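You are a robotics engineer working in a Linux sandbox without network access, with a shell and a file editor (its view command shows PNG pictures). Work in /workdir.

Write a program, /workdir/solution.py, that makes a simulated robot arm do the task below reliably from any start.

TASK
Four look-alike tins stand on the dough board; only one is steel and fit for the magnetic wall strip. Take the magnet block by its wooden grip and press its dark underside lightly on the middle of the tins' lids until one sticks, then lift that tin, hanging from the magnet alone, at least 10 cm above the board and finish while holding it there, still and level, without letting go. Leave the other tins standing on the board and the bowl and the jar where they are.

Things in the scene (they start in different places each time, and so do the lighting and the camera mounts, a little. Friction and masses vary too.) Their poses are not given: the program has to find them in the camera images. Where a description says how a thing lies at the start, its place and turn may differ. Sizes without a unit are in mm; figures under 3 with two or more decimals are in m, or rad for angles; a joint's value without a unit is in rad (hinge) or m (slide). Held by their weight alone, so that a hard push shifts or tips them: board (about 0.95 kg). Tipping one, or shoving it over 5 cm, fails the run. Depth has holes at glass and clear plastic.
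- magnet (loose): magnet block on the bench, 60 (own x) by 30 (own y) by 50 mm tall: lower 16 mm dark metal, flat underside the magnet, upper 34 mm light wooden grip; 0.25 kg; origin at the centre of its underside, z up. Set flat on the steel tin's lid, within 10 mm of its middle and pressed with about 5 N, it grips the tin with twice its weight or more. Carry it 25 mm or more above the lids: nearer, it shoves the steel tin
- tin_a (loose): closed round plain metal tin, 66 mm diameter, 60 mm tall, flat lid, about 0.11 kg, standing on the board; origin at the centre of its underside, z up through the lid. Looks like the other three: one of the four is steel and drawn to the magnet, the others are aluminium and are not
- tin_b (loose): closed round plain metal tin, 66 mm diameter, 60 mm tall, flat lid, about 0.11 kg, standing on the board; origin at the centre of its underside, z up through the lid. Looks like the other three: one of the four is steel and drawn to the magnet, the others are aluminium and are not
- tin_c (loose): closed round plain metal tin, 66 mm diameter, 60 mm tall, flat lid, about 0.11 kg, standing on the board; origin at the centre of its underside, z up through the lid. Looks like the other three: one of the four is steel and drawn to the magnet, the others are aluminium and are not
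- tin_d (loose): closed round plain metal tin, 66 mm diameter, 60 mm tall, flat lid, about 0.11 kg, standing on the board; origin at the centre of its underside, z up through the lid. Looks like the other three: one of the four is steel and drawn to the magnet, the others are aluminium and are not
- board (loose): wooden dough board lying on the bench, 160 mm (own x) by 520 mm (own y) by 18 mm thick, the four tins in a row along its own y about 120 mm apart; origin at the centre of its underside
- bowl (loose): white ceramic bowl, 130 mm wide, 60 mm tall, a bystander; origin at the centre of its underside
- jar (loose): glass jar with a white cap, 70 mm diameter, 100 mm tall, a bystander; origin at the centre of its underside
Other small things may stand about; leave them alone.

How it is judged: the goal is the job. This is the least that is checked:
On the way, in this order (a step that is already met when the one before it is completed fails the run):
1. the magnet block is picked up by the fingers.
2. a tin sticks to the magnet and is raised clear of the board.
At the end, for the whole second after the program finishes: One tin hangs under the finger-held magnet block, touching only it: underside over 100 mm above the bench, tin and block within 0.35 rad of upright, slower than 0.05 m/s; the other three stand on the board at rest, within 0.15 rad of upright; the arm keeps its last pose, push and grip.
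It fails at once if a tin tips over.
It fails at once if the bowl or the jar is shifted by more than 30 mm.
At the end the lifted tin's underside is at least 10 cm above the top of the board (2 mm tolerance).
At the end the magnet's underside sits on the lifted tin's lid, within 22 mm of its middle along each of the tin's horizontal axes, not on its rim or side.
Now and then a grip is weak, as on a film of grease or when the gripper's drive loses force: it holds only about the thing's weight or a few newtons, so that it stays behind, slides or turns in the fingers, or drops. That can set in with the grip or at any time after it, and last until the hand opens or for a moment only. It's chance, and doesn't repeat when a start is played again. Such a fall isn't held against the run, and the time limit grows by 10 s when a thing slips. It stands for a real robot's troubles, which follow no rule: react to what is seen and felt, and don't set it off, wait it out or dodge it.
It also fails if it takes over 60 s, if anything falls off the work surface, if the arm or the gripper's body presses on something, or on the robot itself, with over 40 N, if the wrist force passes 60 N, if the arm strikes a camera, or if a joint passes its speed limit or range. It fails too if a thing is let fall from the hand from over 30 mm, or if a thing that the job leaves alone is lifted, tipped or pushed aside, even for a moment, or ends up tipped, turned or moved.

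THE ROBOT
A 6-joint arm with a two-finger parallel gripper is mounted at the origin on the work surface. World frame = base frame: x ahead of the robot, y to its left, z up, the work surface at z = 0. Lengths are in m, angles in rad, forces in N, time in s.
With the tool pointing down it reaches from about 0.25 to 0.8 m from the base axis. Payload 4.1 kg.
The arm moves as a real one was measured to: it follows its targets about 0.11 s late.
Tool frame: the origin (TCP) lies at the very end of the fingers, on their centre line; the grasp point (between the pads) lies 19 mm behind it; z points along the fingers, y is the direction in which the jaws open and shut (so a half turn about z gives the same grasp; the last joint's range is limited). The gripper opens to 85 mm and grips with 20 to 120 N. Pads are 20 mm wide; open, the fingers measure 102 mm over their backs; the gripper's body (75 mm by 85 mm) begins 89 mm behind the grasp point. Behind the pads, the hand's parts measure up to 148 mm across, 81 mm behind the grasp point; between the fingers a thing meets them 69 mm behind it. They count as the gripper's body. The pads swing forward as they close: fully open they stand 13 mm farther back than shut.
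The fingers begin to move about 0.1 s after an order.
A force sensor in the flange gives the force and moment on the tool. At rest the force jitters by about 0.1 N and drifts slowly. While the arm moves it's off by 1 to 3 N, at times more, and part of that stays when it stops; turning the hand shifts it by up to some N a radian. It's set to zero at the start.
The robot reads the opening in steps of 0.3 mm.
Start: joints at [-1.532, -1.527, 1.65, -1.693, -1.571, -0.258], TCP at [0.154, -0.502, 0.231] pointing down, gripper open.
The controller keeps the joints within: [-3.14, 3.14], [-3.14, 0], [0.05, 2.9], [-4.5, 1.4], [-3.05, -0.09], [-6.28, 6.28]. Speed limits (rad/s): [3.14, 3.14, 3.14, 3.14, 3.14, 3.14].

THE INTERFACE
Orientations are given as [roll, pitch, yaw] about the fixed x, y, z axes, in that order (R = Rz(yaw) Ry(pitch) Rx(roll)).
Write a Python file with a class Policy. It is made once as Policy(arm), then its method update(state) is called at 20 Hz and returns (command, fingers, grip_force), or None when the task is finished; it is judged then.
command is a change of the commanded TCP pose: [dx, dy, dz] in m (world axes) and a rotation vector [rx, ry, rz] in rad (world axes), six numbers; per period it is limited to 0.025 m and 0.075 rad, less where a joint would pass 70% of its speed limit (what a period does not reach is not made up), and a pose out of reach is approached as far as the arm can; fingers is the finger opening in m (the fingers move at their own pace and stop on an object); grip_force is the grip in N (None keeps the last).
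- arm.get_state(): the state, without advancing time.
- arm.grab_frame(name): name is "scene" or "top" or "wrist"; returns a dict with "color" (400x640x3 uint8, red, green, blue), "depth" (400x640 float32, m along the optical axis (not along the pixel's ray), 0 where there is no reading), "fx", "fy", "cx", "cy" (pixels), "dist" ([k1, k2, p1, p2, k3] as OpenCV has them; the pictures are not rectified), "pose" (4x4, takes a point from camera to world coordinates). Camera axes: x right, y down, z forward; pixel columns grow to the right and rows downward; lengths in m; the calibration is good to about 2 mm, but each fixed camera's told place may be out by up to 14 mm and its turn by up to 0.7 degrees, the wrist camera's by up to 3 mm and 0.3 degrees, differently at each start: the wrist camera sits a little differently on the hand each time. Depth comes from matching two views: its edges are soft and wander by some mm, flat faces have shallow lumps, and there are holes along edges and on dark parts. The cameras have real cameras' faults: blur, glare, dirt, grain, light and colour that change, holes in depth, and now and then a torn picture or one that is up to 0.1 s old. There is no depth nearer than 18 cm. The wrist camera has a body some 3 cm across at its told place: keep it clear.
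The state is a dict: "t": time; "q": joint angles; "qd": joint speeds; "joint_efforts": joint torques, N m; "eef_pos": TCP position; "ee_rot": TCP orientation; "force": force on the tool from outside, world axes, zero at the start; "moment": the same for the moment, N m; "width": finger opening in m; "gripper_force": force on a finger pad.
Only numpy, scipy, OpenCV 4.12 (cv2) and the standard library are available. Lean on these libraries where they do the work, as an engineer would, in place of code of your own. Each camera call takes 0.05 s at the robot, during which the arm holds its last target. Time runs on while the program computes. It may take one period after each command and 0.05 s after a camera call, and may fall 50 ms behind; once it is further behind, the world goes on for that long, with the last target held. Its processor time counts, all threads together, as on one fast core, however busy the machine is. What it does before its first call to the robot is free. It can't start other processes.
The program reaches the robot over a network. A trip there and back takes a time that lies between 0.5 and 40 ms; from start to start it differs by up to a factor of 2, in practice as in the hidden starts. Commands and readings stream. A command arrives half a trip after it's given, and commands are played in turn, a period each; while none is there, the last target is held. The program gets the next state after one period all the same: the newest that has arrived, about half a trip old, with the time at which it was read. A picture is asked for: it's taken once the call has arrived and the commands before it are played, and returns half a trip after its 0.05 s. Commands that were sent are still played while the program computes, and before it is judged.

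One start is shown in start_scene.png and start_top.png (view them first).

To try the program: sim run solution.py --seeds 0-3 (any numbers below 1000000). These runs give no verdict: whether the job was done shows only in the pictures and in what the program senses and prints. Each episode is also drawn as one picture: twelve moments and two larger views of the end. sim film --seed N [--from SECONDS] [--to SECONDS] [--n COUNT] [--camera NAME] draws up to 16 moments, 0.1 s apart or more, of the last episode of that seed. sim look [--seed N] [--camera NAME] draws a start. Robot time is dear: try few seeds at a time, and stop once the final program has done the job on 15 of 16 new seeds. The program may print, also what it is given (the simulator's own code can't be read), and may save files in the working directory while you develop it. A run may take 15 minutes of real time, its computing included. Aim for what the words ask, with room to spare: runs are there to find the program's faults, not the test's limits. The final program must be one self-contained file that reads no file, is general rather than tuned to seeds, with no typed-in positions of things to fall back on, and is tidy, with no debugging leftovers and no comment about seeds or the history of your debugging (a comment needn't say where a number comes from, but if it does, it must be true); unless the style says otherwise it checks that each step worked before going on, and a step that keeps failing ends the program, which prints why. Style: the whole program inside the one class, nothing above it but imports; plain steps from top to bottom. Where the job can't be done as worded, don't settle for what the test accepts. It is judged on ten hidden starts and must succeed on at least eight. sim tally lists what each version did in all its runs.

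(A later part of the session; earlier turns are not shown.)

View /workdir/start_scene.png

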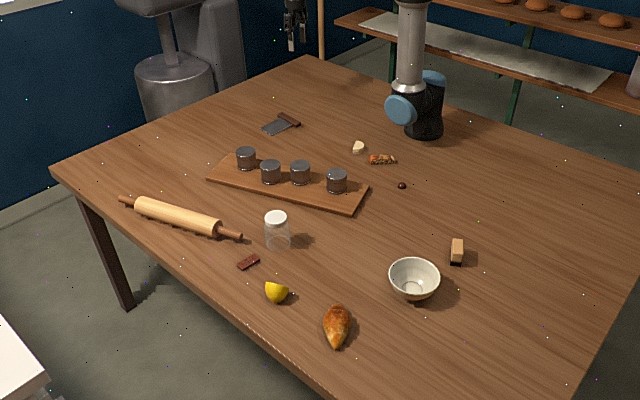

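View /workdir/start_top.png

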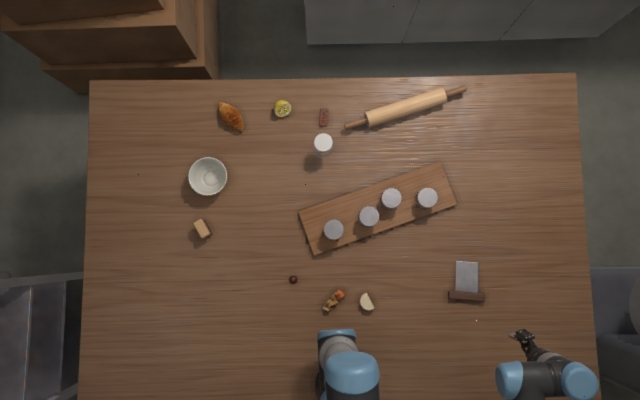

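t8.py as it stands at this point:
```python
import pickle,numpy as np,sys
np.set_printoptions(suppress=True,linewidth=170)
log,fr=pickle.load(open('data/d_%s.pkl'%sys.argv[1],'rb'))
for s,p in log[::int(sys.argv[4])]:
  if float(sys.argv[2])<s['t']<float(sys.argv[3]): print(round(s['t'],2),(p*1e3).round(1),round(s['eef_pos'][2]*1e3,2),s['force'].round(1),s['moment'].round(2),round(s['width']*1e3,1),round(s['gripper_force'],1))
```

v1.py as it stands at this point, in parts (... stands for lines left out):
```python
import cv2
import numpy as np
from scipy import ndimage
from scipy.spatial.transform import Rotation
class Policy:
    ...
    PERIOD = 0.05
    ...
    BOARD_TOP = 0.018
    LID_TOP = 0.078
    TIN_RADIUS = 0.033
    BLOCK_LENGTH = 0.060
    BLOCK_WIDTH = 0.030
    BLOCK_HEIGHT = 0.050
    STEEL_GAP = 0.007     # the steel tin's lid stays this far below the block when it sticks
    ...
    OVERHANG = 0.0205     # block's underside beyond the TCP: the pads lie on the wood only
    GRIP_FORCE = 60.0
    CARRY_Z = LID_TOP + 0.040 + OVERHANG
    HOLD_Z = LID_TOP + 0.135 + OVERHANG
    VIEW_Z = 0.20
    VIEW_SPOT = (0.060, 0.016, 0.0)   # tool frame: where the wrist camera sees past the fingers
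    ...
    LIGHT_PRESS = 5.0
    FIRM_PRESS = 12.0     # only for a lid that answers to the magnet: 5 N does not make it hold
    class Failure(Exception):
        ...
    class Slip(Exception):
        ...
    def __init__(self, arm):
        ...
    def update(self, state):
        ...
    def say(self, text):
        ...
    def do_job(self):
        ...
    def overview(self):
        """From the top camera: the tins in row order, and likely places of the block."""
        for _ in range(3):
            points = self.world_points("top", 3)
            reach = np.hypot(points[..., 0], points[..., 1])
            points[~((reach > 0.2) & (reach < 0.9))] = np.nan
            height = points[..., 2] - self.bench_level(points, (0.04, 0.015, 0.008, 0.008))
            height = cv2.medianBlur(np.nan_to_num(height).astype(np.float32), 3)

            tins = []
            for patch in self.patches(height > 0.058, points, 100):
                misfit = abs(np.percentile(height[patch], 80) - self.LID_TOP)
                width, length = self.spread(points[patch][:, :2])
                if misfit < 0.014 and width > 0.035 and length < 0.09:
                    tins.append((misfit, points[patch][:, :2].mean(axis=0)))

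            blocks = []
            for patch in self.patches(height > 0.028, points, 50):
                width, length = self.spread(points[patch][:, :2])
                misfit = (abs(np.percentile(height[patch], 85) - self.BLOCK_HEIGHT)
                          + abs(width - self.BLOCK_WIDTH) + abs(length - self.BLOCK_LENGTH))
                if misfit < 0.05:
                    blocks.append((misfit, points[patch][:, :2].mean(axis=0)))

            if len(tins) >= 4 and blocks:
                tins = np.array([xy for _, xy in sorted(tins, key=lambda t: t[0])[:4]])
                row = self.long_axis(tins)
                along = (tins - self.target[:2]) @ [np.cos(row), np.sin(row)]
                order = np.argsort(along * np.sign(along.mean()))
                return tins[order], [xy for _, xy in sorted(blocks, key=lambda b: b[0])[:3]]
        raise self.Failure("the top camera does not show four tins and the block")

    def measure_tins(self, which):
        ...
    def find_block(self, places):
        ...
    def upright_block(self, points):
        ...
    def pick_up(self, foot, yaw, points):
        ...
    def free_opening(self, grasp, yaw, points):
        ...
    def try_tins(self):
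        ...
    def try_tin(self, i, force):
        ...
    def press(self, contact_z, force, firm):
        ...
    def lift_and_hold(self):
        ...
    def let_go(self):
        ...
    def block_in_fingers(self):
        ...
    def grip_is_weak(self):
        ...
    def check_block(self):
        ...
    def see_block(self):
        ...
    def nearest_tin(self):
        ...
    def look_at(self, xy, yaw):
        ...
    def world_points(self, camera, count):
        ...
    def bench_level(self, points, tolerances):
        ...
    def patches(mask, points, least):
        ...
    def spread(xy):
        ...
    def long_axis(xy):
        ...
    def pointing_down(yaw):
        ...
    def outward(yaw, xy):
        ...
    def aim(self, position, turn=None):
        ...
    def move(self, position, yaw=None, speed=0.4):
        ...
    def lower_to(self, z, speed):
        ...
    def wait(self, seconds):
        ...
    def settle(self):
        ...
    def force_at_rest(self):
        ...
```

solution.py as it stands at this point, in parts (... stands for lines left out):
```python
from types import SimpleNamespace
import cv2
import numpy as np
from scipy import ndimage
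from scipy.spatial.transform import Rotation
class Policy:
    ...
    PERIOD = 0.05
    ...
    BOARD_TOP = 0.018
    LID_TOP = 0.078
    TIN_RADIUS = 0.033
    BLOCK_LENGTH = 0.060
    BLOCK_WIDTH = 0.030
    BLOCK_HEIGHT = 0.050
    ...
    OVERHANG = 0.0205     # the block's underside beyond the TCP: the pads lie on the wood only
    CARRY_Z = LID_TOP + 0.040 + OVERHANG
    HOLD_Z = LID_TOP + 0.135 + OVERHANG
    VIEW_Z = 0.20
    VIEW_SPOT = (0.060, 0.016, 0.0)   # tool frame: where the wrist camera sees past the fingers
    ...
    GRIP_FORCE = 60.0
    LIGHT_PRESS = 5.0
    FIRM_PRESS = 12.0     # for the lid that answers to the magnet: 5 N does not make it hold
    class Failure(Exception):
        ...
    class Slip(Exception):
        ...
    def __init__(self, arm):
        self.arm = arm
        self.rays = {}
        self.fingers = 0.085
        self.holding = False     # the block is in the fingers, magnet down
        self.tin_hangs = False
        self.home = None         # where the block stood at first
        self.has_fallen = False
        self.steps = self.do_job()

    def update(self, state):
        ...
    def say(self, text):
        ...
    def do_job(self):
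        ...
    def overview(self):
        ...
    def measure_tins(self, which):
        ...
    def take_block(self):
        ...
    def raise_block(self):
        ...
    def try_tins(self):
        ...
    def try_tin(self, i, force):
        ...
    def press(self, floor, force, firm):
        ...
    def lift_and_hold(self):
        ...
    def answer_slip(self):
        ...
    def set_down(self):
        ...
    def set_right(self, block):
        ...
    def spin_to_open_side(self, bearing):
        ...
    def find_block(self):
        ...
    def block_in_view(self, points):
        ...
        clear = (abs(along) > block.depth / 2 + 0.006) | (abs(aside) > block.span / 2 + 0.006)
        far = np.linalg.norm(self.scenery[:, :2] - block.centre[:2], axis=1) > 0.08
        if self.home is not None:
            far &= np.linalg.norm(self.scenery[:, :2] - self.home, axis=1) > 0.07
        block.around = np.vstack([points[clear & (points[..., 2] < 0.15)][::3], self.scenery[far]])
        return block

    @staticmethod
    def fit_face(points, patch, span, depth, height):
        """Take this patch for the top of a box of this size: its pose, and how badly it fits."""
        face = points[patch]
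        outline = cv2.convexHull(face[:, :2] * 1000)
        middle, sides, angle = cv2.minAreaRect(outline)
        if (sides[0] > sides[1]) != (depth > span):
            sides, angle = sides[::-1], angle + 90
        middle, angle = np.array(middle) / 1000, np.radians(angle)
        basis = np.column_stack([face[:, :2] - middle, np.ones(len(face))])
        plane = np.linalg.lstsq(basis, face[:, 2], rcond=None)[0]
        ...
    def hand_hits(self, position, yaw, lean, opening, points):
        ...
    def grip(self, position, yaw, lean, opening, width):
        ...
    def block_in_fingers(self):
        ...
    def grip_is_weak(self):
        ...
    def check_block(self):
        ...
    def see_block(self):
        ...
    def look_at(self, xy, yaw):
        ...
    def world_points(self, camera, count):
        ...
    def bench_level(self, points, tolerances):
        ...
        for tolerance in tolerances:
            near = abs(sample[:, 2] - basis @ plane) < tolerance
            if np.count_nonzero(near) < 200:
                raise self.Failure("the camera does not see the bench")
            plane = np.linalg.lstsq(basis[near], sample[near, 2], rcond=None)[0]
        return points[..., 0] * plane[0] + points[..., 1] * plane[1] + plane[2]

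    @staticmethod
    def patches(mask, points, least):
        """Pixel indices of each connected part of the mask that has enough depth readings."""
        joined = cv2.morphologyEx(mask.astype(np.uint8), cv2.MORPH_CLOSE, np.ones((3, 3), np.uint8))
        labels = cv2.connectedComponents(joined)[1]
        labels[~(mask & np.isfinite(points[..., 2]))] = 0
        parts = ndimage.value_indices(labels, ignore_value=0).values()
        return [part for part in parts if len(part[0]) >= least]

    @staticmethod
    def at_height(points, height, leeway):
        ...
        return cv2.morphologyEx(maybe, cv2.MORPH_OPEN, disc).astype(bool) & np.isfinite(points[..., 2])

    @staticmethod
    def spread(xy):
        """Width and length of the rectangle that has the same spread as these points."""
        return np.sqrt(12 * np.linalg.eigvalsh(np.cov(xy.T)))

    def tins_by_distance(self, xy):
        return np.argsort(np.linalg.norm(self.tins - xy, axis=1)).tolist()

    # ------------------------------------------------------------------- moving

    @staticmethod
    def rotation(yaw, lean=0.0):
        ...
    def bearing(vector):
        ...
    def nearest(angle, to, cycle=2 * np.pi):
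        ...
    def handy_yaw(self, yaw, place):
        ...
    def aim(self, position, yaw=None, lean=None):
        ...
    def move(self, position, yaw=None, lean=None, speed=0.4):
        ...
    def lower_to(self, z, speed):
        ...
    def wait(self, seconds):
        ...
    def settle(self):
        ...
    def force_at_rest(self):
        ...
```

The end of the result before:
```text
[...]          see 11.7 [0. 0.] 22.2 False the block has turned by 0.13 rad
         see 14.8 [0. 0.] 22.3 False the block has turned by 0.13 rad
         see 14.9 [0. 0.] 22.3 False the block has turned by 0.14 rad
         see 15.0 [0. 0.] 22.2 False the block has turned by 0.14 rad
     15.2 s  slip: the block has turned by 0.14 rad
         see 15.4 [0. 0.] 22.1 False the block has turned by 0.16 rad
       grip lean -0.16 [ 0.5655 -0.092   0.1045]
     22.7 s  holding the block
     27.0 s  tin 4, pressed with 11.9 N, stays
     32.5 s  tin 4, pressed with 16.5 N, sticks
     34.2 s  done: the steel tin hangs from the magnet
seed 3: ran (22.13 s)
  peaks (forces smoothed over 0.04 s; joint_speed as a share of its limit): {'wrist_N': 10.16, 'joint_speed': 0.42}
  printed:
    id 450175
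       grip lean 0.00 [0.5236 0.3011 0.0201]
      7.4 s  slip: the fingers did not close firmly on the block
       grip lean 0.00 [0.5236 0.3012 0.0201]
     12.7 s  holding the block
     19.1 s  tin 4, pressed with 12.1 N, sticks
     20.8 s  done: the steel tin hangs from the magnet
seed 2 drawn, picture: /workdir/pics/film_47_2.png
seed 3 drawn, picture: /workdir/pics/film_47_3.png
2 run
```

```bash
cd /workdir; python3 t8.py 450175 6.8 7.9 2; cat solution.py | sed -n 60,330p; awk 'length>105' solution.py; python3 -m pyflakes solution.py 2>&1 | head
```

```text
6.88 [523.6 301.1  20.1] 20.1 [-2.4 -0.4 -0.3] [-0.07  0.24 -0.02] 61.9 0.0
6.97 [523.6 301.1  20.1] 20.1 [-2.4 -0.2 -0.7] [-0.07  0.26  0.01] 56.0 0.0
7.08 [523.6 301.1  20.1] 20.1 [-2.4 -0.5 -0.5] [-0.06  0.26 -0.  ] 41.1 0.0
7.17 [523.6 301.1  20.1] 20.44 [-5.  -0.9  9.2] [-0.22  0.69 -0.  ] 27.2 60.9
7.28 [523.6 301.1  20.1] 20.54 [-2.2  0.2  3.7] [0.04 0.16 0.02] 27.2 60.1
7.38 [523.6 301.1  20.1] 20.53 [-2.3 -0.1  4. ] [ 0.03  0.12 -0.01] 27.2 60.2
7.47 [523.6 301.1  20.1] 20.25 [-1.5  0.  -0.4] [0.05 0.13 0.03] 29.6 9.8
7.58 [523.6 301.1  20.1] 20.22 [-1.8 -0.1  0. ] [0.03 0.18 0.01] 29.6 9.4
7.67 [523.6 301.1  20.1] 20.22 [-1.7 -0.   0.1] [0.03 0.17 0.02] 29.6 9.3
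7.78 [523.6 301.1  20.1] 20.22 [-1.7 -0.5 -0.1] [0.01 0.18 0.02] 29.6 9.3
7.88 [523.6 301.1  20.1] 20.15 [-1.8 -0.7 -0.6] [-0.06  0.26 -0.02] 35.5 0.0
            self.say(f"giving up: {why}")
            return None
        return command, self.fingers, self.GRIP_FORCE

    def say(self, text):
        print(f"{self.state['t']:5.1f} s  {text}")

    # ------------------------------------------------------------------ the job

    def do_job(self):
        self.target = np.array(self.state["eef_pos"])
        self.yaw, self.lean = self.state["ee_rot"][2], 0.0

        self.overview()
        yield from self.measure_tins([0, 1, 2, 3])
        self.untried = self.tins_by_distance(self.places[0])

        for _ in range(5):
            try:
                if not self.holding:
                    yield from self.take_block()
                yield from self.raise_block()
                yield from self.try_tins()
                yield from self.lift_and_hold()
                self.say("done: the steel tin hangs from the magnet")
                return
            except self.Slip as why:
                self.say(f"slip: {why}")
                yield from self.answer_slip()
        raise self.Failure("the block keeps slipping")

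    def overview(self):
        """From the top camera: the tins in row order, likely places of the block, the scenery."""
        for _ in range(3):
            points = self.world_points("top", 3)
            reach = np.hypot(points[..., 0], points[..., 1])
            points[~((reach > 0.2) & (reach < 0.9))] = np.nan
            points[..., 2] -= self.bench_level(points, (0.04, 0.015, 0.008, 0.008))
            height = cv2.medianBlur(np.nan_to_num(points[..., 2]), 3)

            tins = []
            for patch in self.patches(height > 0.058, points, 100):
                width, length = self.spread(points[patch][:, :2])
                misfit = abs(np.percentile(height[patch], 80) - self.LID_TOP)
                if misfit < 0.014 and width > 0.035 and length < 0.09:
                    tins.append((misfit, points[patch][:, :2].mean(axis=0)))

            blocks = []
            for patch in self.patches(height > 0.028, points, 50):
                width, length = self.spread(points[patch][:, :2])
                misfit = (abs(np.percentile(height[patch], 85) - self.BLOCK_HEIGHT)
                          + abs(width - self.BLOCK_WIDTH) + abs(length - self.BLOCK_LENGTH))
                if misfit < 0.05:
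                    blocks.append((misfit, points[patch][:, :2].mean(axis=0)))

            if len(tins) >= 4 and blocks:
                break
        else:
            raise self.Failure("the top camera does not show four tins and the block")

        tins = np.array([xy for _, xy in sorted(tins, key=lambda tin: tin[0])[:4]])
        row = np.linalg.eigh(np.cov(tins.T))[1][:, 1]
        along = (tins - self.target[:2]) @ row
        self.tins = tins[np.argsort(along * np.sign(along.mean()))]
        self.row_yaw = self.nearest(self.bearing(row) + np.pi / 2, self.bearing(tins.mean(axis=0)), np.pi)
        self.places = [xy for _, xy in sorted(blocks, key=lambda block: block[0])[:3]]
        self.scenery = points[(height > 0.02) & (points[..., 2] < 0.15)]

    def measure_tins(self, which):
        """Find the middles of these lids with the wrist camera, two at a look."""
        todo = list(which)
        for _ in range(len(todo) + 2):
            if not todo:
                break
            spot = self.tins[todo[:2]].mean(axis=0)
            if np.linalg.norm(spot - self.tins[todo[0]]) > 0.10:
                spot = self.tins[todo[0]].copy()
            points = yield from self.look_at(spot, self.row_yaw)
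            for patch in self.patches(abs(points[..., 2] - self.LID_TOP) < 0.006, points, 1500):
                lid = cv2.moments(cv2.convexHull(points[patch][:, :2] * 1000))
                middle = np.array([lid["m10"], lid["m01"]]) / lid["m00"] / 1000
                radius = np.sqrt(lid["m00"] / np.pi) / 1000
                i = self.tins_by_distance(middle)[0]
                if (i in todo and abs(radius - self.TIN_RADIUS) < 0.003
                        and np.linalg.norm(middle - self.tins[i]) < 0.06
                        and np.linalg.norm(middle - spot) < 0.14):
                    self.tins[i] = middle
                    todo.remove(i)
        if todo:
            raise self.Failure("the wrist camera does not find every tin's lid")
        self.doubtful = []

    def take_block(self):
        """Grip the block across its wooden part, first setting it right if it fell badly."""
        for _ in range(4):
            block = yield from self.find_block()
            self.foot = block.centre - [0, 0, block.height / 2]
            if self.home is None:
                self.home = self.foot[:2]
            if self.has_fallen:
                self.doubtful += [i for i in self.untried
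                                  if np.linalg.norm(self.tins[i] - self.foot[:2]) < 0.13]
            # On the steel tin the block can sit cocked; the hand then leans to take it square.
            yaw = self.handy_yaw(self.bearing(block.across) + np.pi / 2, self.foot)
            slope = block.slope @ [np.cos(yaw), np.sin(yaw)]
            lean = -np.arctan(slope) if abs(slope) > 0.05 else 0.0
            grasp = (self.foot + [0, 0, block.height]
                     + self.rotation(yaw, lean).apply([0, 0, block.height - self.OVERHANG]))
            openings = [opening for opening in (0.062, 0.052, 0.042)
                        if self.hand_hits(grasp, yaw, lean, opening, block.around) < 40]
            if block.lies == "upright" and openings:
                yield from self.grip(grasp, yaw, lean, openings[0], self.BLOCK_WIDTH)
                self.holding, self.overhang = True, self.OVERHANG
                self.say("holding the block")
                return
            yield from self.set_right(block)
        raise self.Failure("the block cannot be set upright with room for the fingers")

    def raise_block(self):
        """Go to the carrying height; measure again any tin that a fall may have moved."""
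        yield from self.move([*self.target[:2], self.CARRY_Z], lean=0.0, speed=0.15)
        yield from self.check_block()
        if self.tin_hangs:
            self.untried = self.tins_by_distance(self.target[:2])[:1]
        else:
            yield from self.measure_tins(sorted(set(self.doubtful)))

    def try_tins(self):
        """Press the magnet on one lid after another until a tin comes up with it."""
        for force in (self.LIGHT_PRESS, self.FIRM_PRESS):
            self.untried = self.untried or self.tins_by_distance(self.target[:2])
            while self.untried:
                yield from self.try_tin(self.untried[0], force)
                if self.tin_hangs:
                    return
                self.untried.pop(0)
        raise self.Failure("no tin sticks to the magnet")

    def try_tin(self, i, force):
        """Press on the middle of lid i, rise, and look whether the tin came along."""
        for firm in (self.FIRM_PRESS, 1.4 * self.FIRM_PRESS):
            offset = self.rotation(self.row_yaw).apply([*self.block_offset, 0])
            above = [*(self.tins[i] - offset[:2]), self.CARRY_Z]
            yield from self.move(above, self.row_yaw, speed=0.22)
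            yield from self.check_block()
            push, drawn = yield from self.press(self.LID_TOP, force, firm)
            if push is None:
                self.holding = False   # it rests on the lid, so the fingers may open
                raise self.Slip("the block gave way under the press")
            yield from self.move(above, speed=0.07)
            yield from self.check_block()
            self.say(f"tin {i + 1}, pressed with {push:.1f} N, {'sticks' if self.tin_hangs else 'stays'}")
            if self.tin_hangs or not drawn:
                return
            yield from self.measure_tins([i])
            force = firm

    def press(self, floor, force, firm):
        """Lower the block onto what is at this height and press with the given force.

        The steel tin is felt some mm before the lid is reached, and gets the firm force.
        Returns the force reached (None if the block gave way) and whether that was felt.
        """
        contact_z = floor + self.overhang
        yield from self.lower_to(contact_z + 0.014, 0.08)
        zero = yield from self.force_at_rest()
        touching = steady = 0
        drawn = self.tin_hangs
        for _ in range(160):
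            push = self.state["force"][2] - zero
            gap = self.state["eef_pos"][2] - contact_z
            touching = touching + 1 if push > 2.5 else 0
            drawn = drawn or (touching >= 2 and gap > 0.004)
            lack = (firm if drawn else force) - push
            steady = steady + 1 if touching and abs(lack) < 1.2 else 0
            if steady >= 4:
                return push, drawn
            if gap < (0.001 if drawn else -0.005):
                break
            if touching:
                step = np.clip(lack * (4e-5 if drawn else 8e-6), -2e-4, 2e-4)
            else:
                step = 4e-4 if gap > 0.0025 else 1.8e-4
            yield self.aim(self.target - [0, 0, step])
        return None, drawn

    def lift_and_hold(self):
        for again in (False, True):
            if again:
                self.say("the tin came off the magnet")
                yield from self.measure_tins(self.untried[:1])
                yield from self.try_tin(self.untried[0], self.FIRM_PRESS)
            yield from self.move([*self.target[:2], self.HOLD_Z], speed=0.12)
            yield from self.wait(0.5)
            yield from self.check_block()
            if self.tin_hangs:
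                return
        raise self.Failure("the tin does not stay on the magnet")

    # ------------------------------------------------------------- after a slip

    def answer_slip(self):
        """Stop. Unless the block still sits well, set it down and open, to take it anew."""
        was_holding, self.holding = self.holding, False
        yield from self.wait(0.3)
        if was_holding and self.block_in_fingers():
            # Lower than this it may have been pushed up into the hand, which is hard to see.
            aloft = self.state["eef_pos"][2] > self.LID_TOP + self.OVERHANG + 0.012
            if self.see_block() is None and aloft and not self.grip_is_weak():
                self.holding = True
                return
            for command in self.set_down():
                yield command
                if not self.block_in_fingers():
                    break
        self.has_fallen = self.has_fallen or not self.block_in_fingers()
        self.tin_hangs = False
        self.fingers = np.clip(self.state["width"] + 0.014, 0.042, 0.085)
        yield from self.wait(0.4)
        yield from self.move([*self.target[:2], max(self.target[2], self.VIEW_Z)], speed=0.25)
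        ahead = self.rotation(self.yaw).apply([0.10, 0, 0])[:2]
        self.places = [self.target[:2], self.target[:2] + ahead, self.target[:2] - ahead]

    def set_down(self):
        """Stand the block on the nearest lid or where it was taken, slowly: it may hang askew."""
        stands = [self.foot] + [np.append(tin, self.LID_TOP) for tin in self.tins]
        stand = min(stands, key=lambda place: np.linalg.norm(place[:2] - self.target[:2]))
        if np.linalg.norm(stand[:2] - self.target[:2]) > 0.008:
            yield from self.move([*stand[:2], self.target[2]], speed=0.2)
        yield from self.lower_to(stand[2] + self.overhang + 0.035, 0.12)
        yield from self.lower_to(stand[2] + self.overhang + 0.014, 0.03)
        yield from self.press(stand[2], 3.0, 3.0)

    def set_right(self, block):
        """Carry a fallen block to its first place, a quarter turn nearer upright if there is room.

        For the turn it is taken with the hand leaning one way and put down leaning the other.
        """
        self.say(f"the block lies {block.lies}; taking it back to its first place")
        quarter = np.pi / 4
        choices = {"upright": [(1, 0.0)],
                   "upside down": [(1, quarter), (-1, quarter), (1, 0.0)],
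                   "flat": [(1, quarter), (1, 0.0)]}[block.lies]
        opening = block.span + 0.016
        for sign, slant in choices:
            heading = self.bearing(sign * block.across)
            yaw = self.handy_yaw(heading, block.centre)
            lean = -slant * np.sign(np.cos(yaw - heading))
            grasp = block.centre + self.rotation(yaw, lean).apply([0, 0, 0.006])
            wrist = grasp + self.rotation(yaw, lean).apply([0, 0, -0.27])
            if (0.27 < np.linalg.norm(wrist[:2]) < 0.76
                    and self.hand_hits(grasp, yaw, lean, opening, block.around) < 40):
                break
        else:
            raise self.Failure("there is no room for the fingers beside the block")
        yield from self.grip(grasp, yaw, lean, opening, block.span)
        yield from self.move([*grasp[:2], 0.17], speed=0.25)

        # The hand needs room on the magnet's side now if it leans, else on the wood's side later.
        yaw += self.spin_to_open_side(heading if slant else heading + np.pi)
        centre = np.append(self.home, (block.depth if slant else block.height) / 2)
        release = centre + self.rotation(yaw, -lean).apply([0, 0, 0.006])
        yield from self.move([*release[:2], 0.17], yaw, -lean, speed=0.3)
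        if not self.block_in_fingers():
            raise self.Slip("the block has left the fingers")
        yield from self.lower_to(release[2] + 0.004, 0.2)
        yield from self.wait(0.25)
        self.fingers = opening
        yield from self.wait(0.3)
        yield from self.move([*release[:2], 0.15], speed=0.3)
        self.places = [self.home]
        self.row_yaw = self.nearest(self.bearing(row) + np.pi / 2, self.bearing(tins.mean(axis=0)), np.pi)
            self.say(f"tin {i + 1}, pressed with {push:.1f} N, {'sticks' if self.tin_hangs else 'stays'}")
```

```bash
cd /workdir; python3 - <<'E'
s=open('solution.py').read()
def r(a,b):
    global s
    assert s.count(a)==1,a
    s=s.replace(a,b)
r("""                width, length = self.spread(points[patch][:, :2])
                misfit = abs(np.percentile(height[patch], 80) - self.LID_TOP)
                if misfit < 0.014 and width > 0.035 and length < 0.09:
                    tins.append((misfit, points[patch][:, :2].mean(axis=0)))
""","""                xy = points[patch][:, :2]
                width, length = self.spread(xy)
                misfit = abs(np.percentile(height[patch], 80) - self.LID_TOP)
                if misfit < 0.014 and width > 0.035 and length < 0.19:
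                    # Two lids that stand close together blur into one long patch.
                    parts = np.array_split(xy[np.argsort(xy @ self.long_axis(xy))],
                                           2 if length > 0.11 else 1)
                    tins += [(misfit, part.mean(axis=0)) for part in parts]
""")
r("row = np.linalg.eigh(np.cov(tins.T))[1][:, 1]","row = self.long_axis(tins)")
r("""        self.row_yaw = self.nearest(self.bearing(row) + np.pi / 2, self.bearing(tins.mean(axis=0)), np.pi)
""","""        radial = self.bearing(tins.mean(axis=0))
        self.row_yaw = self.nearest(self.bearing(row) + np.pi / 2, radial, np.pi)
""")
r("""    def tins_by_distance(""","""    @staticmethod
    def long_axis(xy):
        return np.linalg.eigh(np.cov(xy.T))[1][:, 1]

    def tins_by_distance(""")
r("""            self.say(f"tin {i + 1}, pressed with {push:.1f} N, {'sticks' if self.tin_hangs else 'stays'}")
""","""            outcome = "sticks" if self.tin_hangs else "stays"
            self.say(f"tin {i + 1}, pressed with {push:.1f} N, {outcome}")
""")
r("""        for _ in range(len(todo) + 2):
""","""        for look in range(len(todo) + 2):
""")
r("""            points = yield from self.look_at(spot, self.row_yaw)
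""","""            if look > 2:   # glare may hide a lid, so change the angle of view
                spot += self.rotation(self.row_yaw).apply([0, 0.04 * (-1) ** look, 0])[:2]
            points = yield from self.look_at(spot, self.row_yaw)
""")
r("    def take_block(self):\n        \"\"\"Grip the block across its wooden part,","    def take_block(self):\n        \"\"\"Grip the block across its wooden part,")
r("        self.has_fallen = False\n","        self.has_fallen = False\n        self.doubtful = []       # tins that a fall of the block may have moved\n")
open('solution.py','w').write(s)
E
cat > t11.py <<'E'
import pickle,numpy as np,glob,cv2
from solution import Policy
R=[]
for fn in sorted(glob.glob('data/d_*')+glob.glob('data/c*')):
  d=pickle.load(open(fn,'rb'))
  top=d['top'] if isinstance(d,dict) else [f for n,f,s in d[1] if n=='top']
  if len(top)>=3:
    it=iter(top*3)
    class A: grab_frame=lambda _,n:next(it)
    p=Policy(A()); p.target=np.array([.15,-.5,.2]); p.overview(); print(fn,np.linalg.norm(np.diff(p.tins,axis=0),axis=1).round(3),[q.round(2) for q in p.places])
  if isinstance(d,dict): continue
  for n,f,s in d[1]:
    if n=='wrist' and s['t']<3.6:
      class A: grab_frame=lambda _,n:f
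      p=Policy(A()); P=p.world_points('wrist',1); P[...,2]-=p.bench_level(P,(0.009,0.004,0.003))
      for pa in p.patches(abs(P[...,2]-.078)<.006,P,1500):
        if 90<pa[1].mean()<550: R.append(np.sqrt(cv2.contourArea(cv2.convexHull(P[pa][:,:2]*1000))/np.pi))
print(len(R),np.percentile(R,[0,5,50,95,100]).round(1))
E
python3 t11.py
```

```text
data/c0_438076.pkl [0.142 0.111 0.107] [array([0.56, 0.31], dtype=float32)]
data/c1_419634.pkl [0.099 0.153 0.119] [array([0.39, 0.46], dtype=float32)]
data/c2_447034.pkl [0.113 0.155 0.101] [array([0.45, 0.32], dtype=float32)]
data/c3_450175.pkl [0.153 0.105 0.098] [array([0.52, 0.29], dtype=float32)]
data/c4_422331.pkl [0.129 0.153 0.138] [array([0.46, 0.28], dtype=float32)]
data/c5_433741.pkl [0.129 0.121 0.107] [array([0.46, 0.38], dtype=float32)]
data/d_414419.pkl [0.169 0.103 0.127] [array([0.51, 0.35], dtype=float32)]
data/d_419634.pkl [0.099 0.153 0.119] [array([0.39, 0.46], dtype=float32)]
data/d_422331.pkl [0.129 0.153 0.138] [array([0.46, 0.28], dtype=float32)]
data/d_426387.pkl [0.103 0.112 0.142] [array([0.45, 0.43], dtype=float32)]
data/d_433741.pkl [0.129 0.121 0.107] [array([0.46, 0.38], dtype=float32)]
data/d_438076.pkl [0.142 0.111 0.107] [array([0.56, 0.31], dtype=float32)]
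data/d_439218.pkl [0.127 0.11  0.146] [array([0.42, 0.46], dtype=float32)]
data/d_447034.pkl [0.113 0.155 0.101] [array([0.45, 0.32], dtype=float32)]
data/d_450175.pkl [0.153 0.105 0.098] [array([0.52, 0.29], dtype=float32)]
data/d_455564.pkl [0.111 0.144 0.121] [array([0.37, 0.28], dtype=float32)]
data/d_457370.pkl [0.143 0.123 0.109] [array([0.51, 0.41], dtype=float32), array([ 0.88, -0.15], dtype=float32)]
data/d_461201.pkl [0.097 0.174 0.113] [array([0.44, 0.35], dtype=float32)]
88 [32.  32.1 32.4 32.9 33.1]
```

```bash
cd /workdir; sim run solution.py --seeds 100-107 | grep -v drawn
```

```text
seed 100: ran (33.0 s)
  peaks (forces smoothed over 0.04 s; joint_speed as a share of its limit): {'wrist_N': 8.8, 'joint_speed': 0.46}
  printed:
      7.6 s  holding the block
     14.6 s  tin 4, pressed with 4.6 N, stays
     20.3 s  tin 3, pressed with 5.8 N, stays
     25.4 s  tin 2, pressed with 6.2 N, stays
     29.9 s  tin 1, pressed with 11.5 N, sticks
     31.6 s  done: the steel tin hangs from the magnet
seed 101: ran (27.57 s)
  peaks (forces smoothed over 0.04 s; joint_speed as a share of its limit): {'wrist_N': 11.81, 'joint_speed': 0.28}
  printed:
      7.3 s  holding the block
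     14.1 s  tin 4, pressed with 6.1 N, stays
     20.1 s  tin 3, pressed with 5.2 N, stays
     24.5 s  tin 2, pressed with 12.0 N, sticks
     26.2 s  done: the steel tin hangs from the magnet
seed 102: ran (33.71 s)
  peaks (forces smoothed over 0.04 s; joint_speed as a share of its limit): {'wrist_N': 10.28, 'joint_speed': 0.27}
  printed:
      7.3 s  holding the block
     14.2 s  tin 4, pressed with 5.5 N, stays
     19.9 s  tin 3, pressed with 5.9 N, stays
     25.6 s  tin 2, pressed with 6.0 N, stays
     30.6 s  tin 1, pressed with 11.2 N, sticks
     32.4 s  done: the steel tin hangs from the magnet
seed 103: ran (23.87 s)
  peaks (forces smoothed over 0.04 s; joint_speed as a share of its limit): {'wrist_N': 9.83, 'joint_speed': 0.39}
  printed:
      8.1 s  holding the block
     16.4 s  tin 4, pressed with 5.6 N, stays
     20.8 s  tin 3, pressed with 12.2 N, sticks
     22.5 s  done: the steel tin hangs from the magnet
seed 104: ran (26.62 s)
  peaks (forces smoothed over 0.04 s; joint_speed as a share of its limit): {'wrist_N': 9.27, 'joint_speed': 0.28}
  printed:
      7.2 s  holding the block
     13.8 s  tin 4, pressed with 5.5 N, stays
     19.4 s  tin 3, pressed with 5.7 N, stays
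     23.6 s  tin 2, pressed with 12.0 N, sticks
     25.3 s  done: the steel tin hangs from the magnet
seed 105: ran (28.01 s)
  peaks (forces smoothed over 0.04 s; joint_speed as a share of its limit): {'wrist_N': 9.93, 'joint_speed': 0.38}
  printed:
      8.0 s  holding the block
     15.0 s  tin 4, pressed with 6.1 N, stays
     20.5 s  tin 3, pressed with 5.7 N, stays
     24.9 s  tin 2, pressed with 11.6 N, sticks
     26.6 s  done: the steel tin hangs from the magnet
seed 106: ran (32.55 s)
  peaks (forces smoothed over 0.04 s; joint_speed as a share of its limit): {'wrist_N': 9.32, 'joint_speed': 0.36}
  printed:
      7.6 s  holding the block
     14.2 s  tin 4, pressed with 5.4 N, stays
     19.2 s  tin 3, pressed with 4.9 N, stays
     25.0 s  tin 2, pressed with 5.8 N, stays
     29.5 s  tin 1, pressed with 11.7 N, sticks
     31.2 s  done: the steel tin hangs from the magnet
seed 107: ran (16.44 s)
  peaks (forces smoothed over 0.04 s; joint_speed as a share of its limit): {'wrist_N': 10.18, 'joint_speed': 0.28}
  printed:
      7.5 s  holding the block
     13.4 s  tin 4, pressed with 11.9 N, sticks
     15.1 s  done: the steel tin hangs from the magnet
8 run
```

```bash
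cd /workdir; sim run solution.py --seeds 108-115 | grep -v drawn; python3 - <<'E'
import cv2,glob,os,numpy as np
ims=[]
for s in range(100,116):
    f=max(glob.glob('pics/film_*_%d.png'%s),key=os.path.getmtime); im=cv2.imread(f)
    a=np.hstack([cv2.resize(im[450:675,900:1200],(400,300)),cv2.resize(im[675:,:600],(400,300))]); cv2.putText(a,str(s),(5,290),0,.8,(0,255,0),2); ims.append(a)
for k in(0,1): cv2.imwrite('end%d.png'%k,np.vstack([np.hstack(ims[8*k+i:8*k+i+2]) for i in range(0,8,2)]))
E
```

View /workdir/end0.png

View /workdir/end1.png

```text
seed 108: ran (23.24 s)
  peaks (forces smoothed over 0.04 s; joint_speed as a share of its limit): {'wrist_N': 9.28, 'joint_speed': 0.48}
  printed:
      7.8 s  holding the block
     15.4 s  tin 4, pressed with 5.7 N, stays
     20.2 s  tin 3, pressed with 11.8 N, sticks
     21.9 s  done: the steel tin hangs from the magnet
seed 109: ran (28.1 s)
  peaks (forces smoothed over 0.04 s; joint_speed as a share of its limit): {'wrist_N': 9.26, 'joint_speed': 0.25}
  printed:
      7.7 s  holding the block
     15.2 s  tin 4, pressed with 5.8 N, stays
     20.5 s  tin 3, pressed with 5.8 N, stays
     25.0 s  tin 2, pressed with 11.7 N, sticks
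     26.7 s  done: the steel tin hangs from the magnet
seed 110: ran (35.36 s)
  peaks (forces smoothed over 0.04 s; joint_speed as a share of its limit): {'wrist_N': 10.33, 'joint_speed': 0.43}
  printed:
      8.0 s  holding the block
     11.2 s  slip: the grip has lost its force
     16.3 s  tin 4, pressed with 5.6 N, stays
     21.7 s  tin 3, pressed with 4.8 N, stays
     27.5 s  tin 2, pressed with 5.7 N, stays
     32.3 s  tin 1, pressed with 11.4 N, sticks
     34.0 s  done: the steel tin hangs from the magnet
seed 111: ran (21.86 s)
  peaks (forces smoothed over 0.04 s; joint_speed as a share of its limit): {'wrist_N': 9.53, 'joint_speed': 0.29}
  printed:
      7.5 s  slip: the fingers did not close firmly on the block
     12.7 s  holding the block
     18.8 s  tin 4, pressed with 12.1 N, sticks
     20.5 s  done: the steel tin hangs from the magnet
seed 112: ran (26.86 s)
  peaks (forces smoothed over 0.04 s; joint_speed as a share of its limit): {'wrist_N': 10.34, 'joint_speed': 0.29}
  printed:
      7.3 s  slip: the fingers did not close firmly on the block
     12.5 s  holding the block
     19.3 s  tin 4, pressed with 5.4 N, stays
     23.8 s  tin 3, pressed with 12.2 N, sticks
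     25.5 s  done: the steel tin hangs from the magnet
seed 113: ran (33.7 s)
  peaks (forces smoothed over 0.04 s; joint_speed as a share of its limit): {'wrist_N': 9.3, 'joint_speed': 0.31}
  printed:
      7.7 s  holding the block
     15.6 s  tin 4, pressed with 5.7 N, stays
     21.0 s  tin 3, pressed with 5.6 N, stays
     26.3 s  tin 2, pressed with 5.9 N, stays
     30.6 s  tin 1, pressed with 11.9 N, sticks
     32.4 s  done: the steel tin hangs from the magnet
seed 114: ran (27.76 s)
  peaks (forces smoothed over 0.04 s; joint_speed as a share of its limit): {'wrist_N': 9.87, 'joint_speed': 0.39}
  printed:
      7.8 s  holding the block
     15.0 s  tin 4, pressed with 6.1 N, stays
     20.3 s  tin 3, pressed with 5.6 N, stays
     24.7 s  tin 2, pressed with 12.3 N, sticks
     26.4 s  done: the steel tin hangs from the magnet
seed 115: ran (23.13 s)
  peaks (forces smoothed over 0.04 s; joint_speed as a share of its limit): {'wrist_N': 9.61, 'joint_speed': 0.36}
  printed:
      7.6 s  holding the block
     15.5 s  tin 4, pressed with 5.9 N, stays
     20.1 s  tin 3, pressed with 11.7 N, sticks
     21.8 s  done: the steel tin hangs from the magnet
8 run
```

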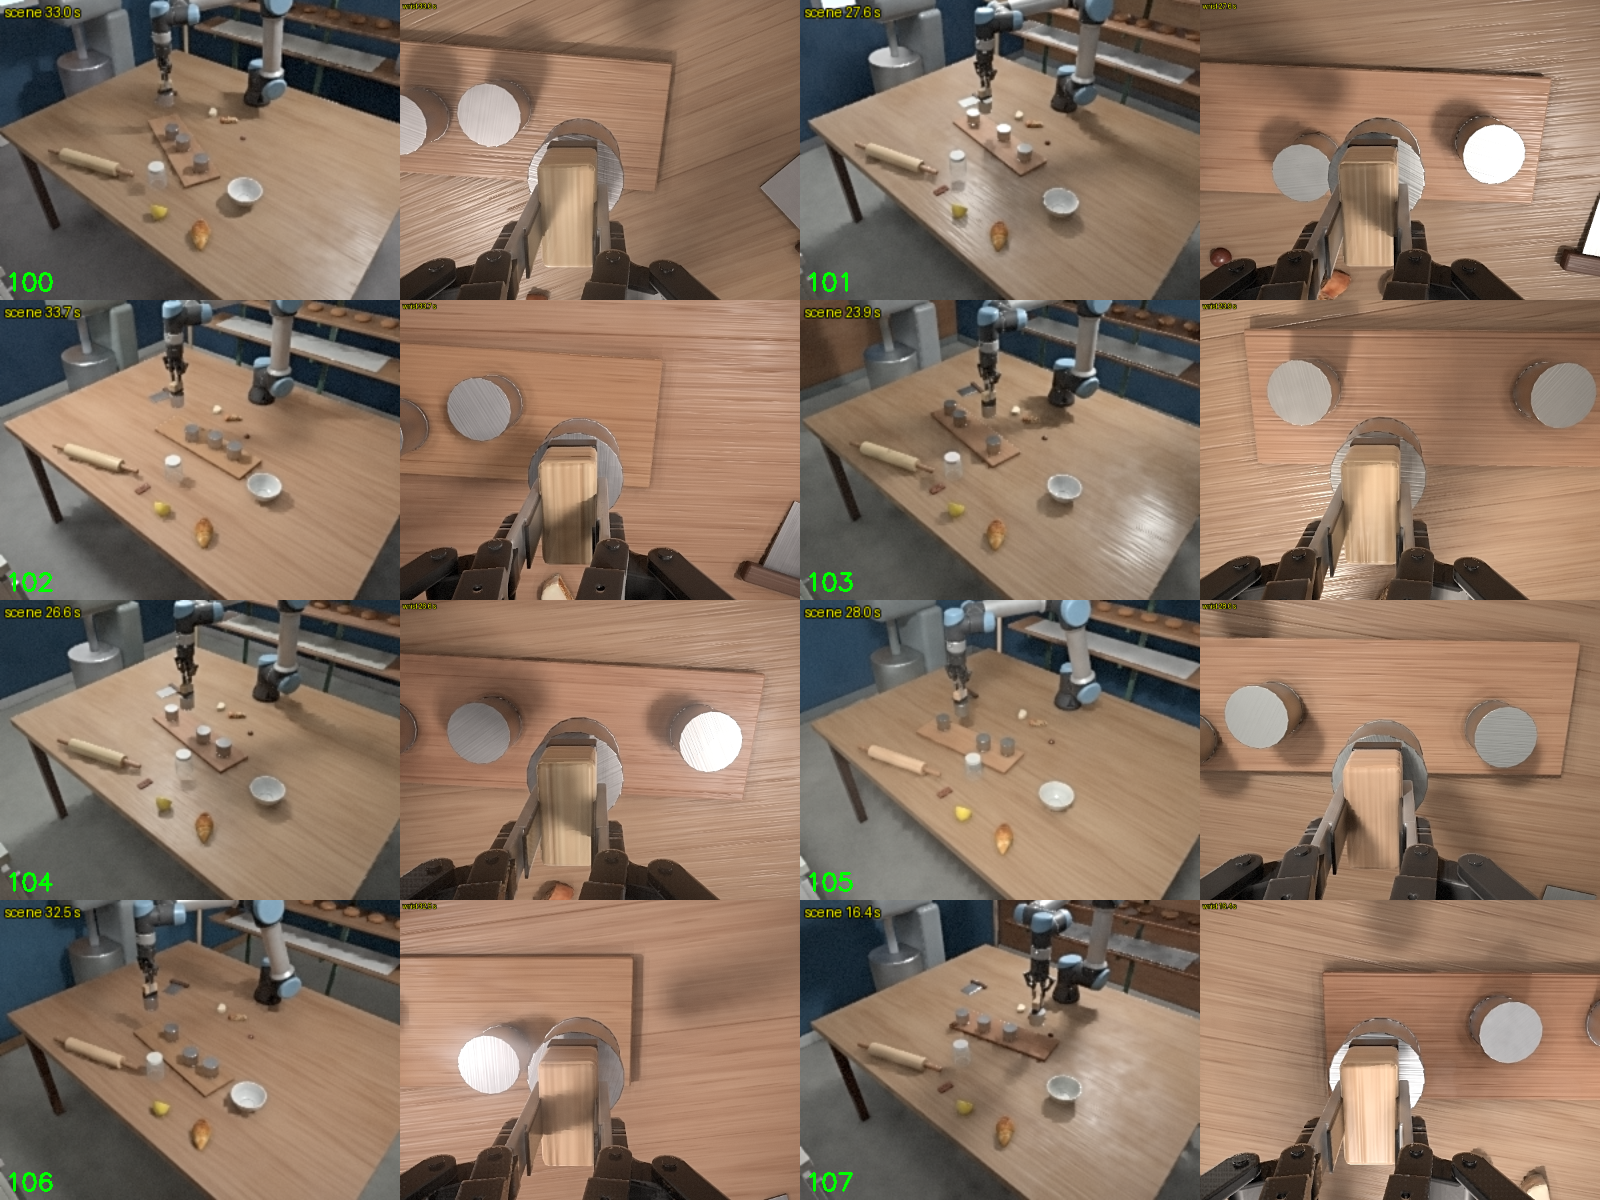

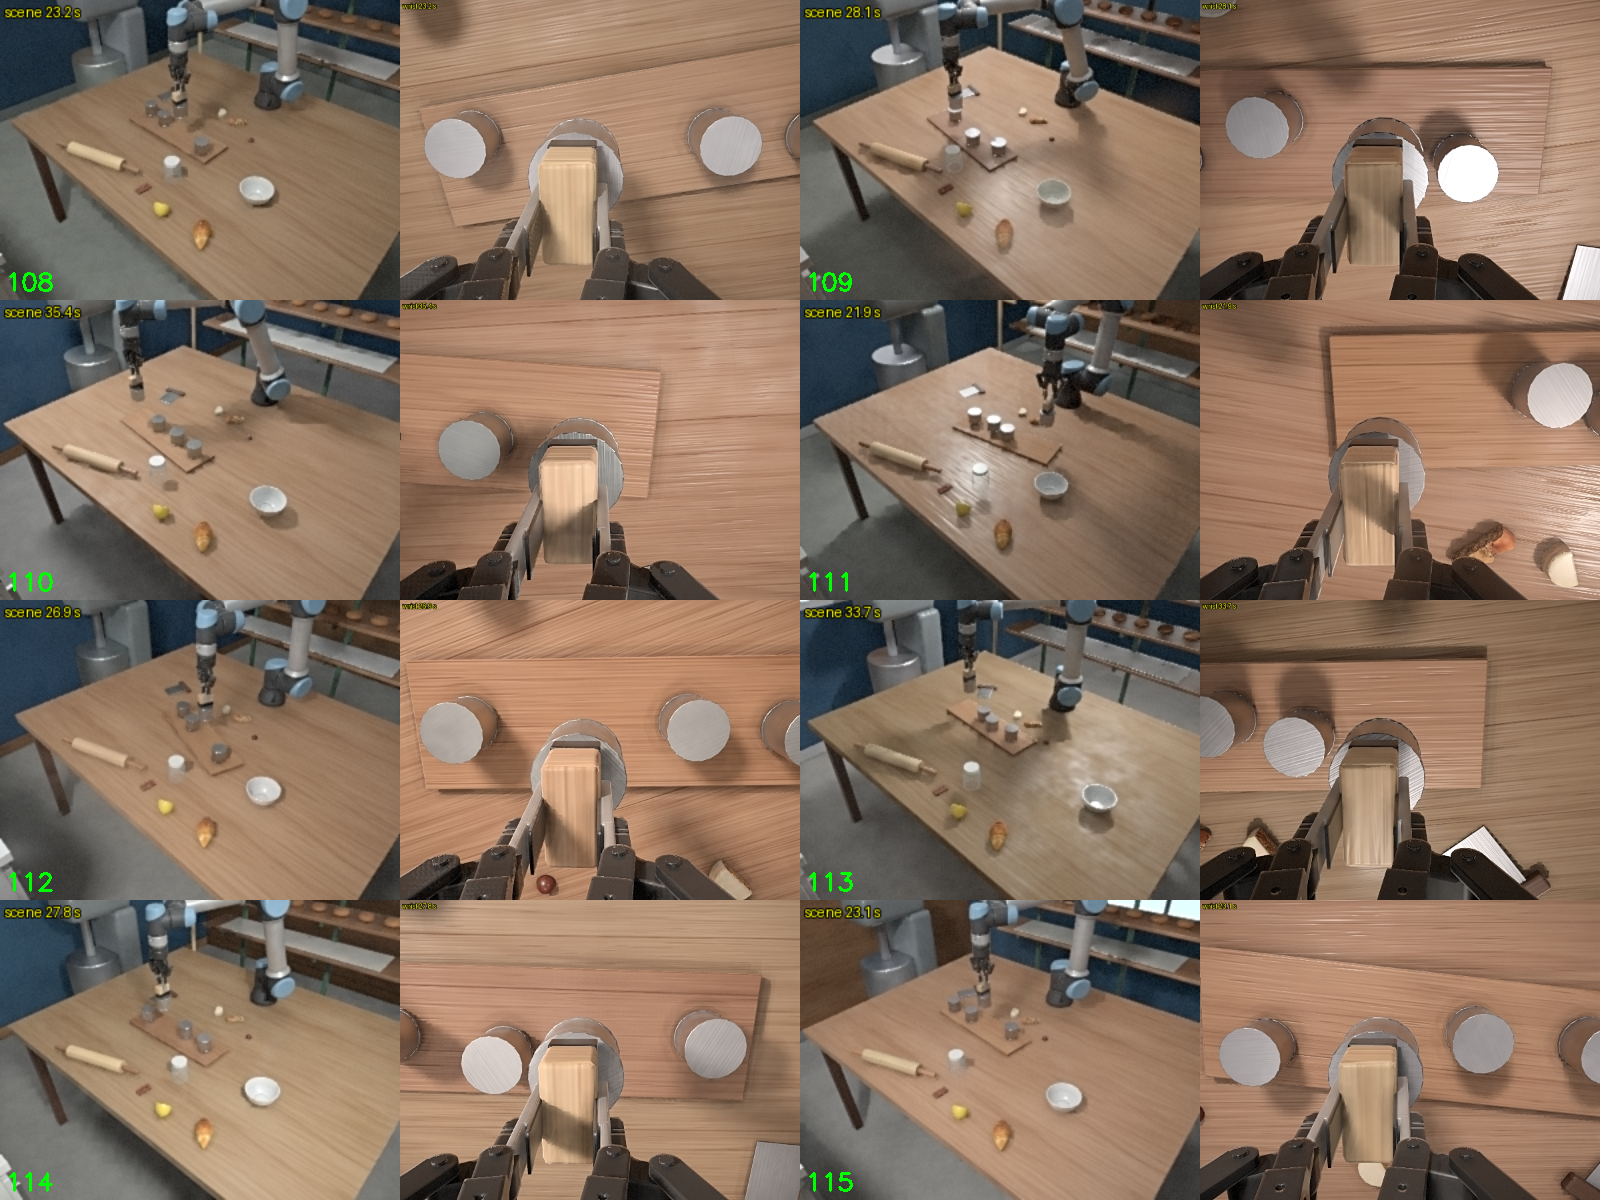

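```bash
cd /workdir; sim tally | tail -30; mkdir -p dev && mv cap.py ex?.py t*.py viz.py v1.py dev.py devtail.py drop*.py shake*.py *A.png *B.png w.png a.png end?.png data dev/; ls; grep -niE "seed|debug|open\(" solution.py
```

```text
versions 1-3: 10 runs
version 4, ex2.py: 1 runs, on seeds 2; peak wrist force 12 N, highest fall 1 mm, largest shift of a thing to be left alone 0 mm
version 5, ex3.py: 1 runs, on seeds 2; peak wrist force 11 N, highest fall 0 mm, largest shift of a thing to be left alone 0 mm
version 6, dev.py: 4 runs, on seeds 0-3; peak wrist force 12 N, highest fall 0 mm, largest shift of a thing to be left alone 0 mm
version 7, dev.py: 8 runs, on seeds 4-11; peak wrist force 12 N, highest fall 0 mm, largest shift of a thing to be left alone 0 mm
version 8, drop.py: 6 runs, on seeds 3,6-10; peak wrist force 12 N, highest fall 86 mm, largest shift of a thing to be left alone 0 mm
version 9, drop.py: 5 runs, on seeds 6-10; peak wrist force 54 N, highest fall 80 mm, largest shift of a thing to be left alone 0 mm
version 10, drop.py: 5 runs, on seeds 6-10; peak wrist force 12 N, highest fall 86 mm, largest shift of a thing to be left alone 0 mm
version 11, drop.py: 1 runs, on seeds 6; peak wrist force 19 N, highest fall 29 mm, largest shift of a thing to be left alone 0 mm
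version 12, shake.py: 2 runs, on seeds 2-3; peak wrist force 10 N, highest fall 1 mm, largest shift of a thing to be left alone 0 mm
version 13, tilt.py: 2 runs, on seeds 2-3; peak wrist force 15 N, highest fall 0 mm, largest shift of a thing to be left alone 0 mm
version 14, tilt.py: 2 runs, on seeds 2-3; peak wrist force 15 N, highest fall 0 mm, largest shift of a thing to be left alone 0 mm
version 15, solution.py as it stands: 16 runs, on seeds 100-115; peak wrist force 12 N, highest fall 0 mm, largest shift of a thing to be left alone 0 mm
dev
pics
solution.py
start_scene.png
start_top.png
```

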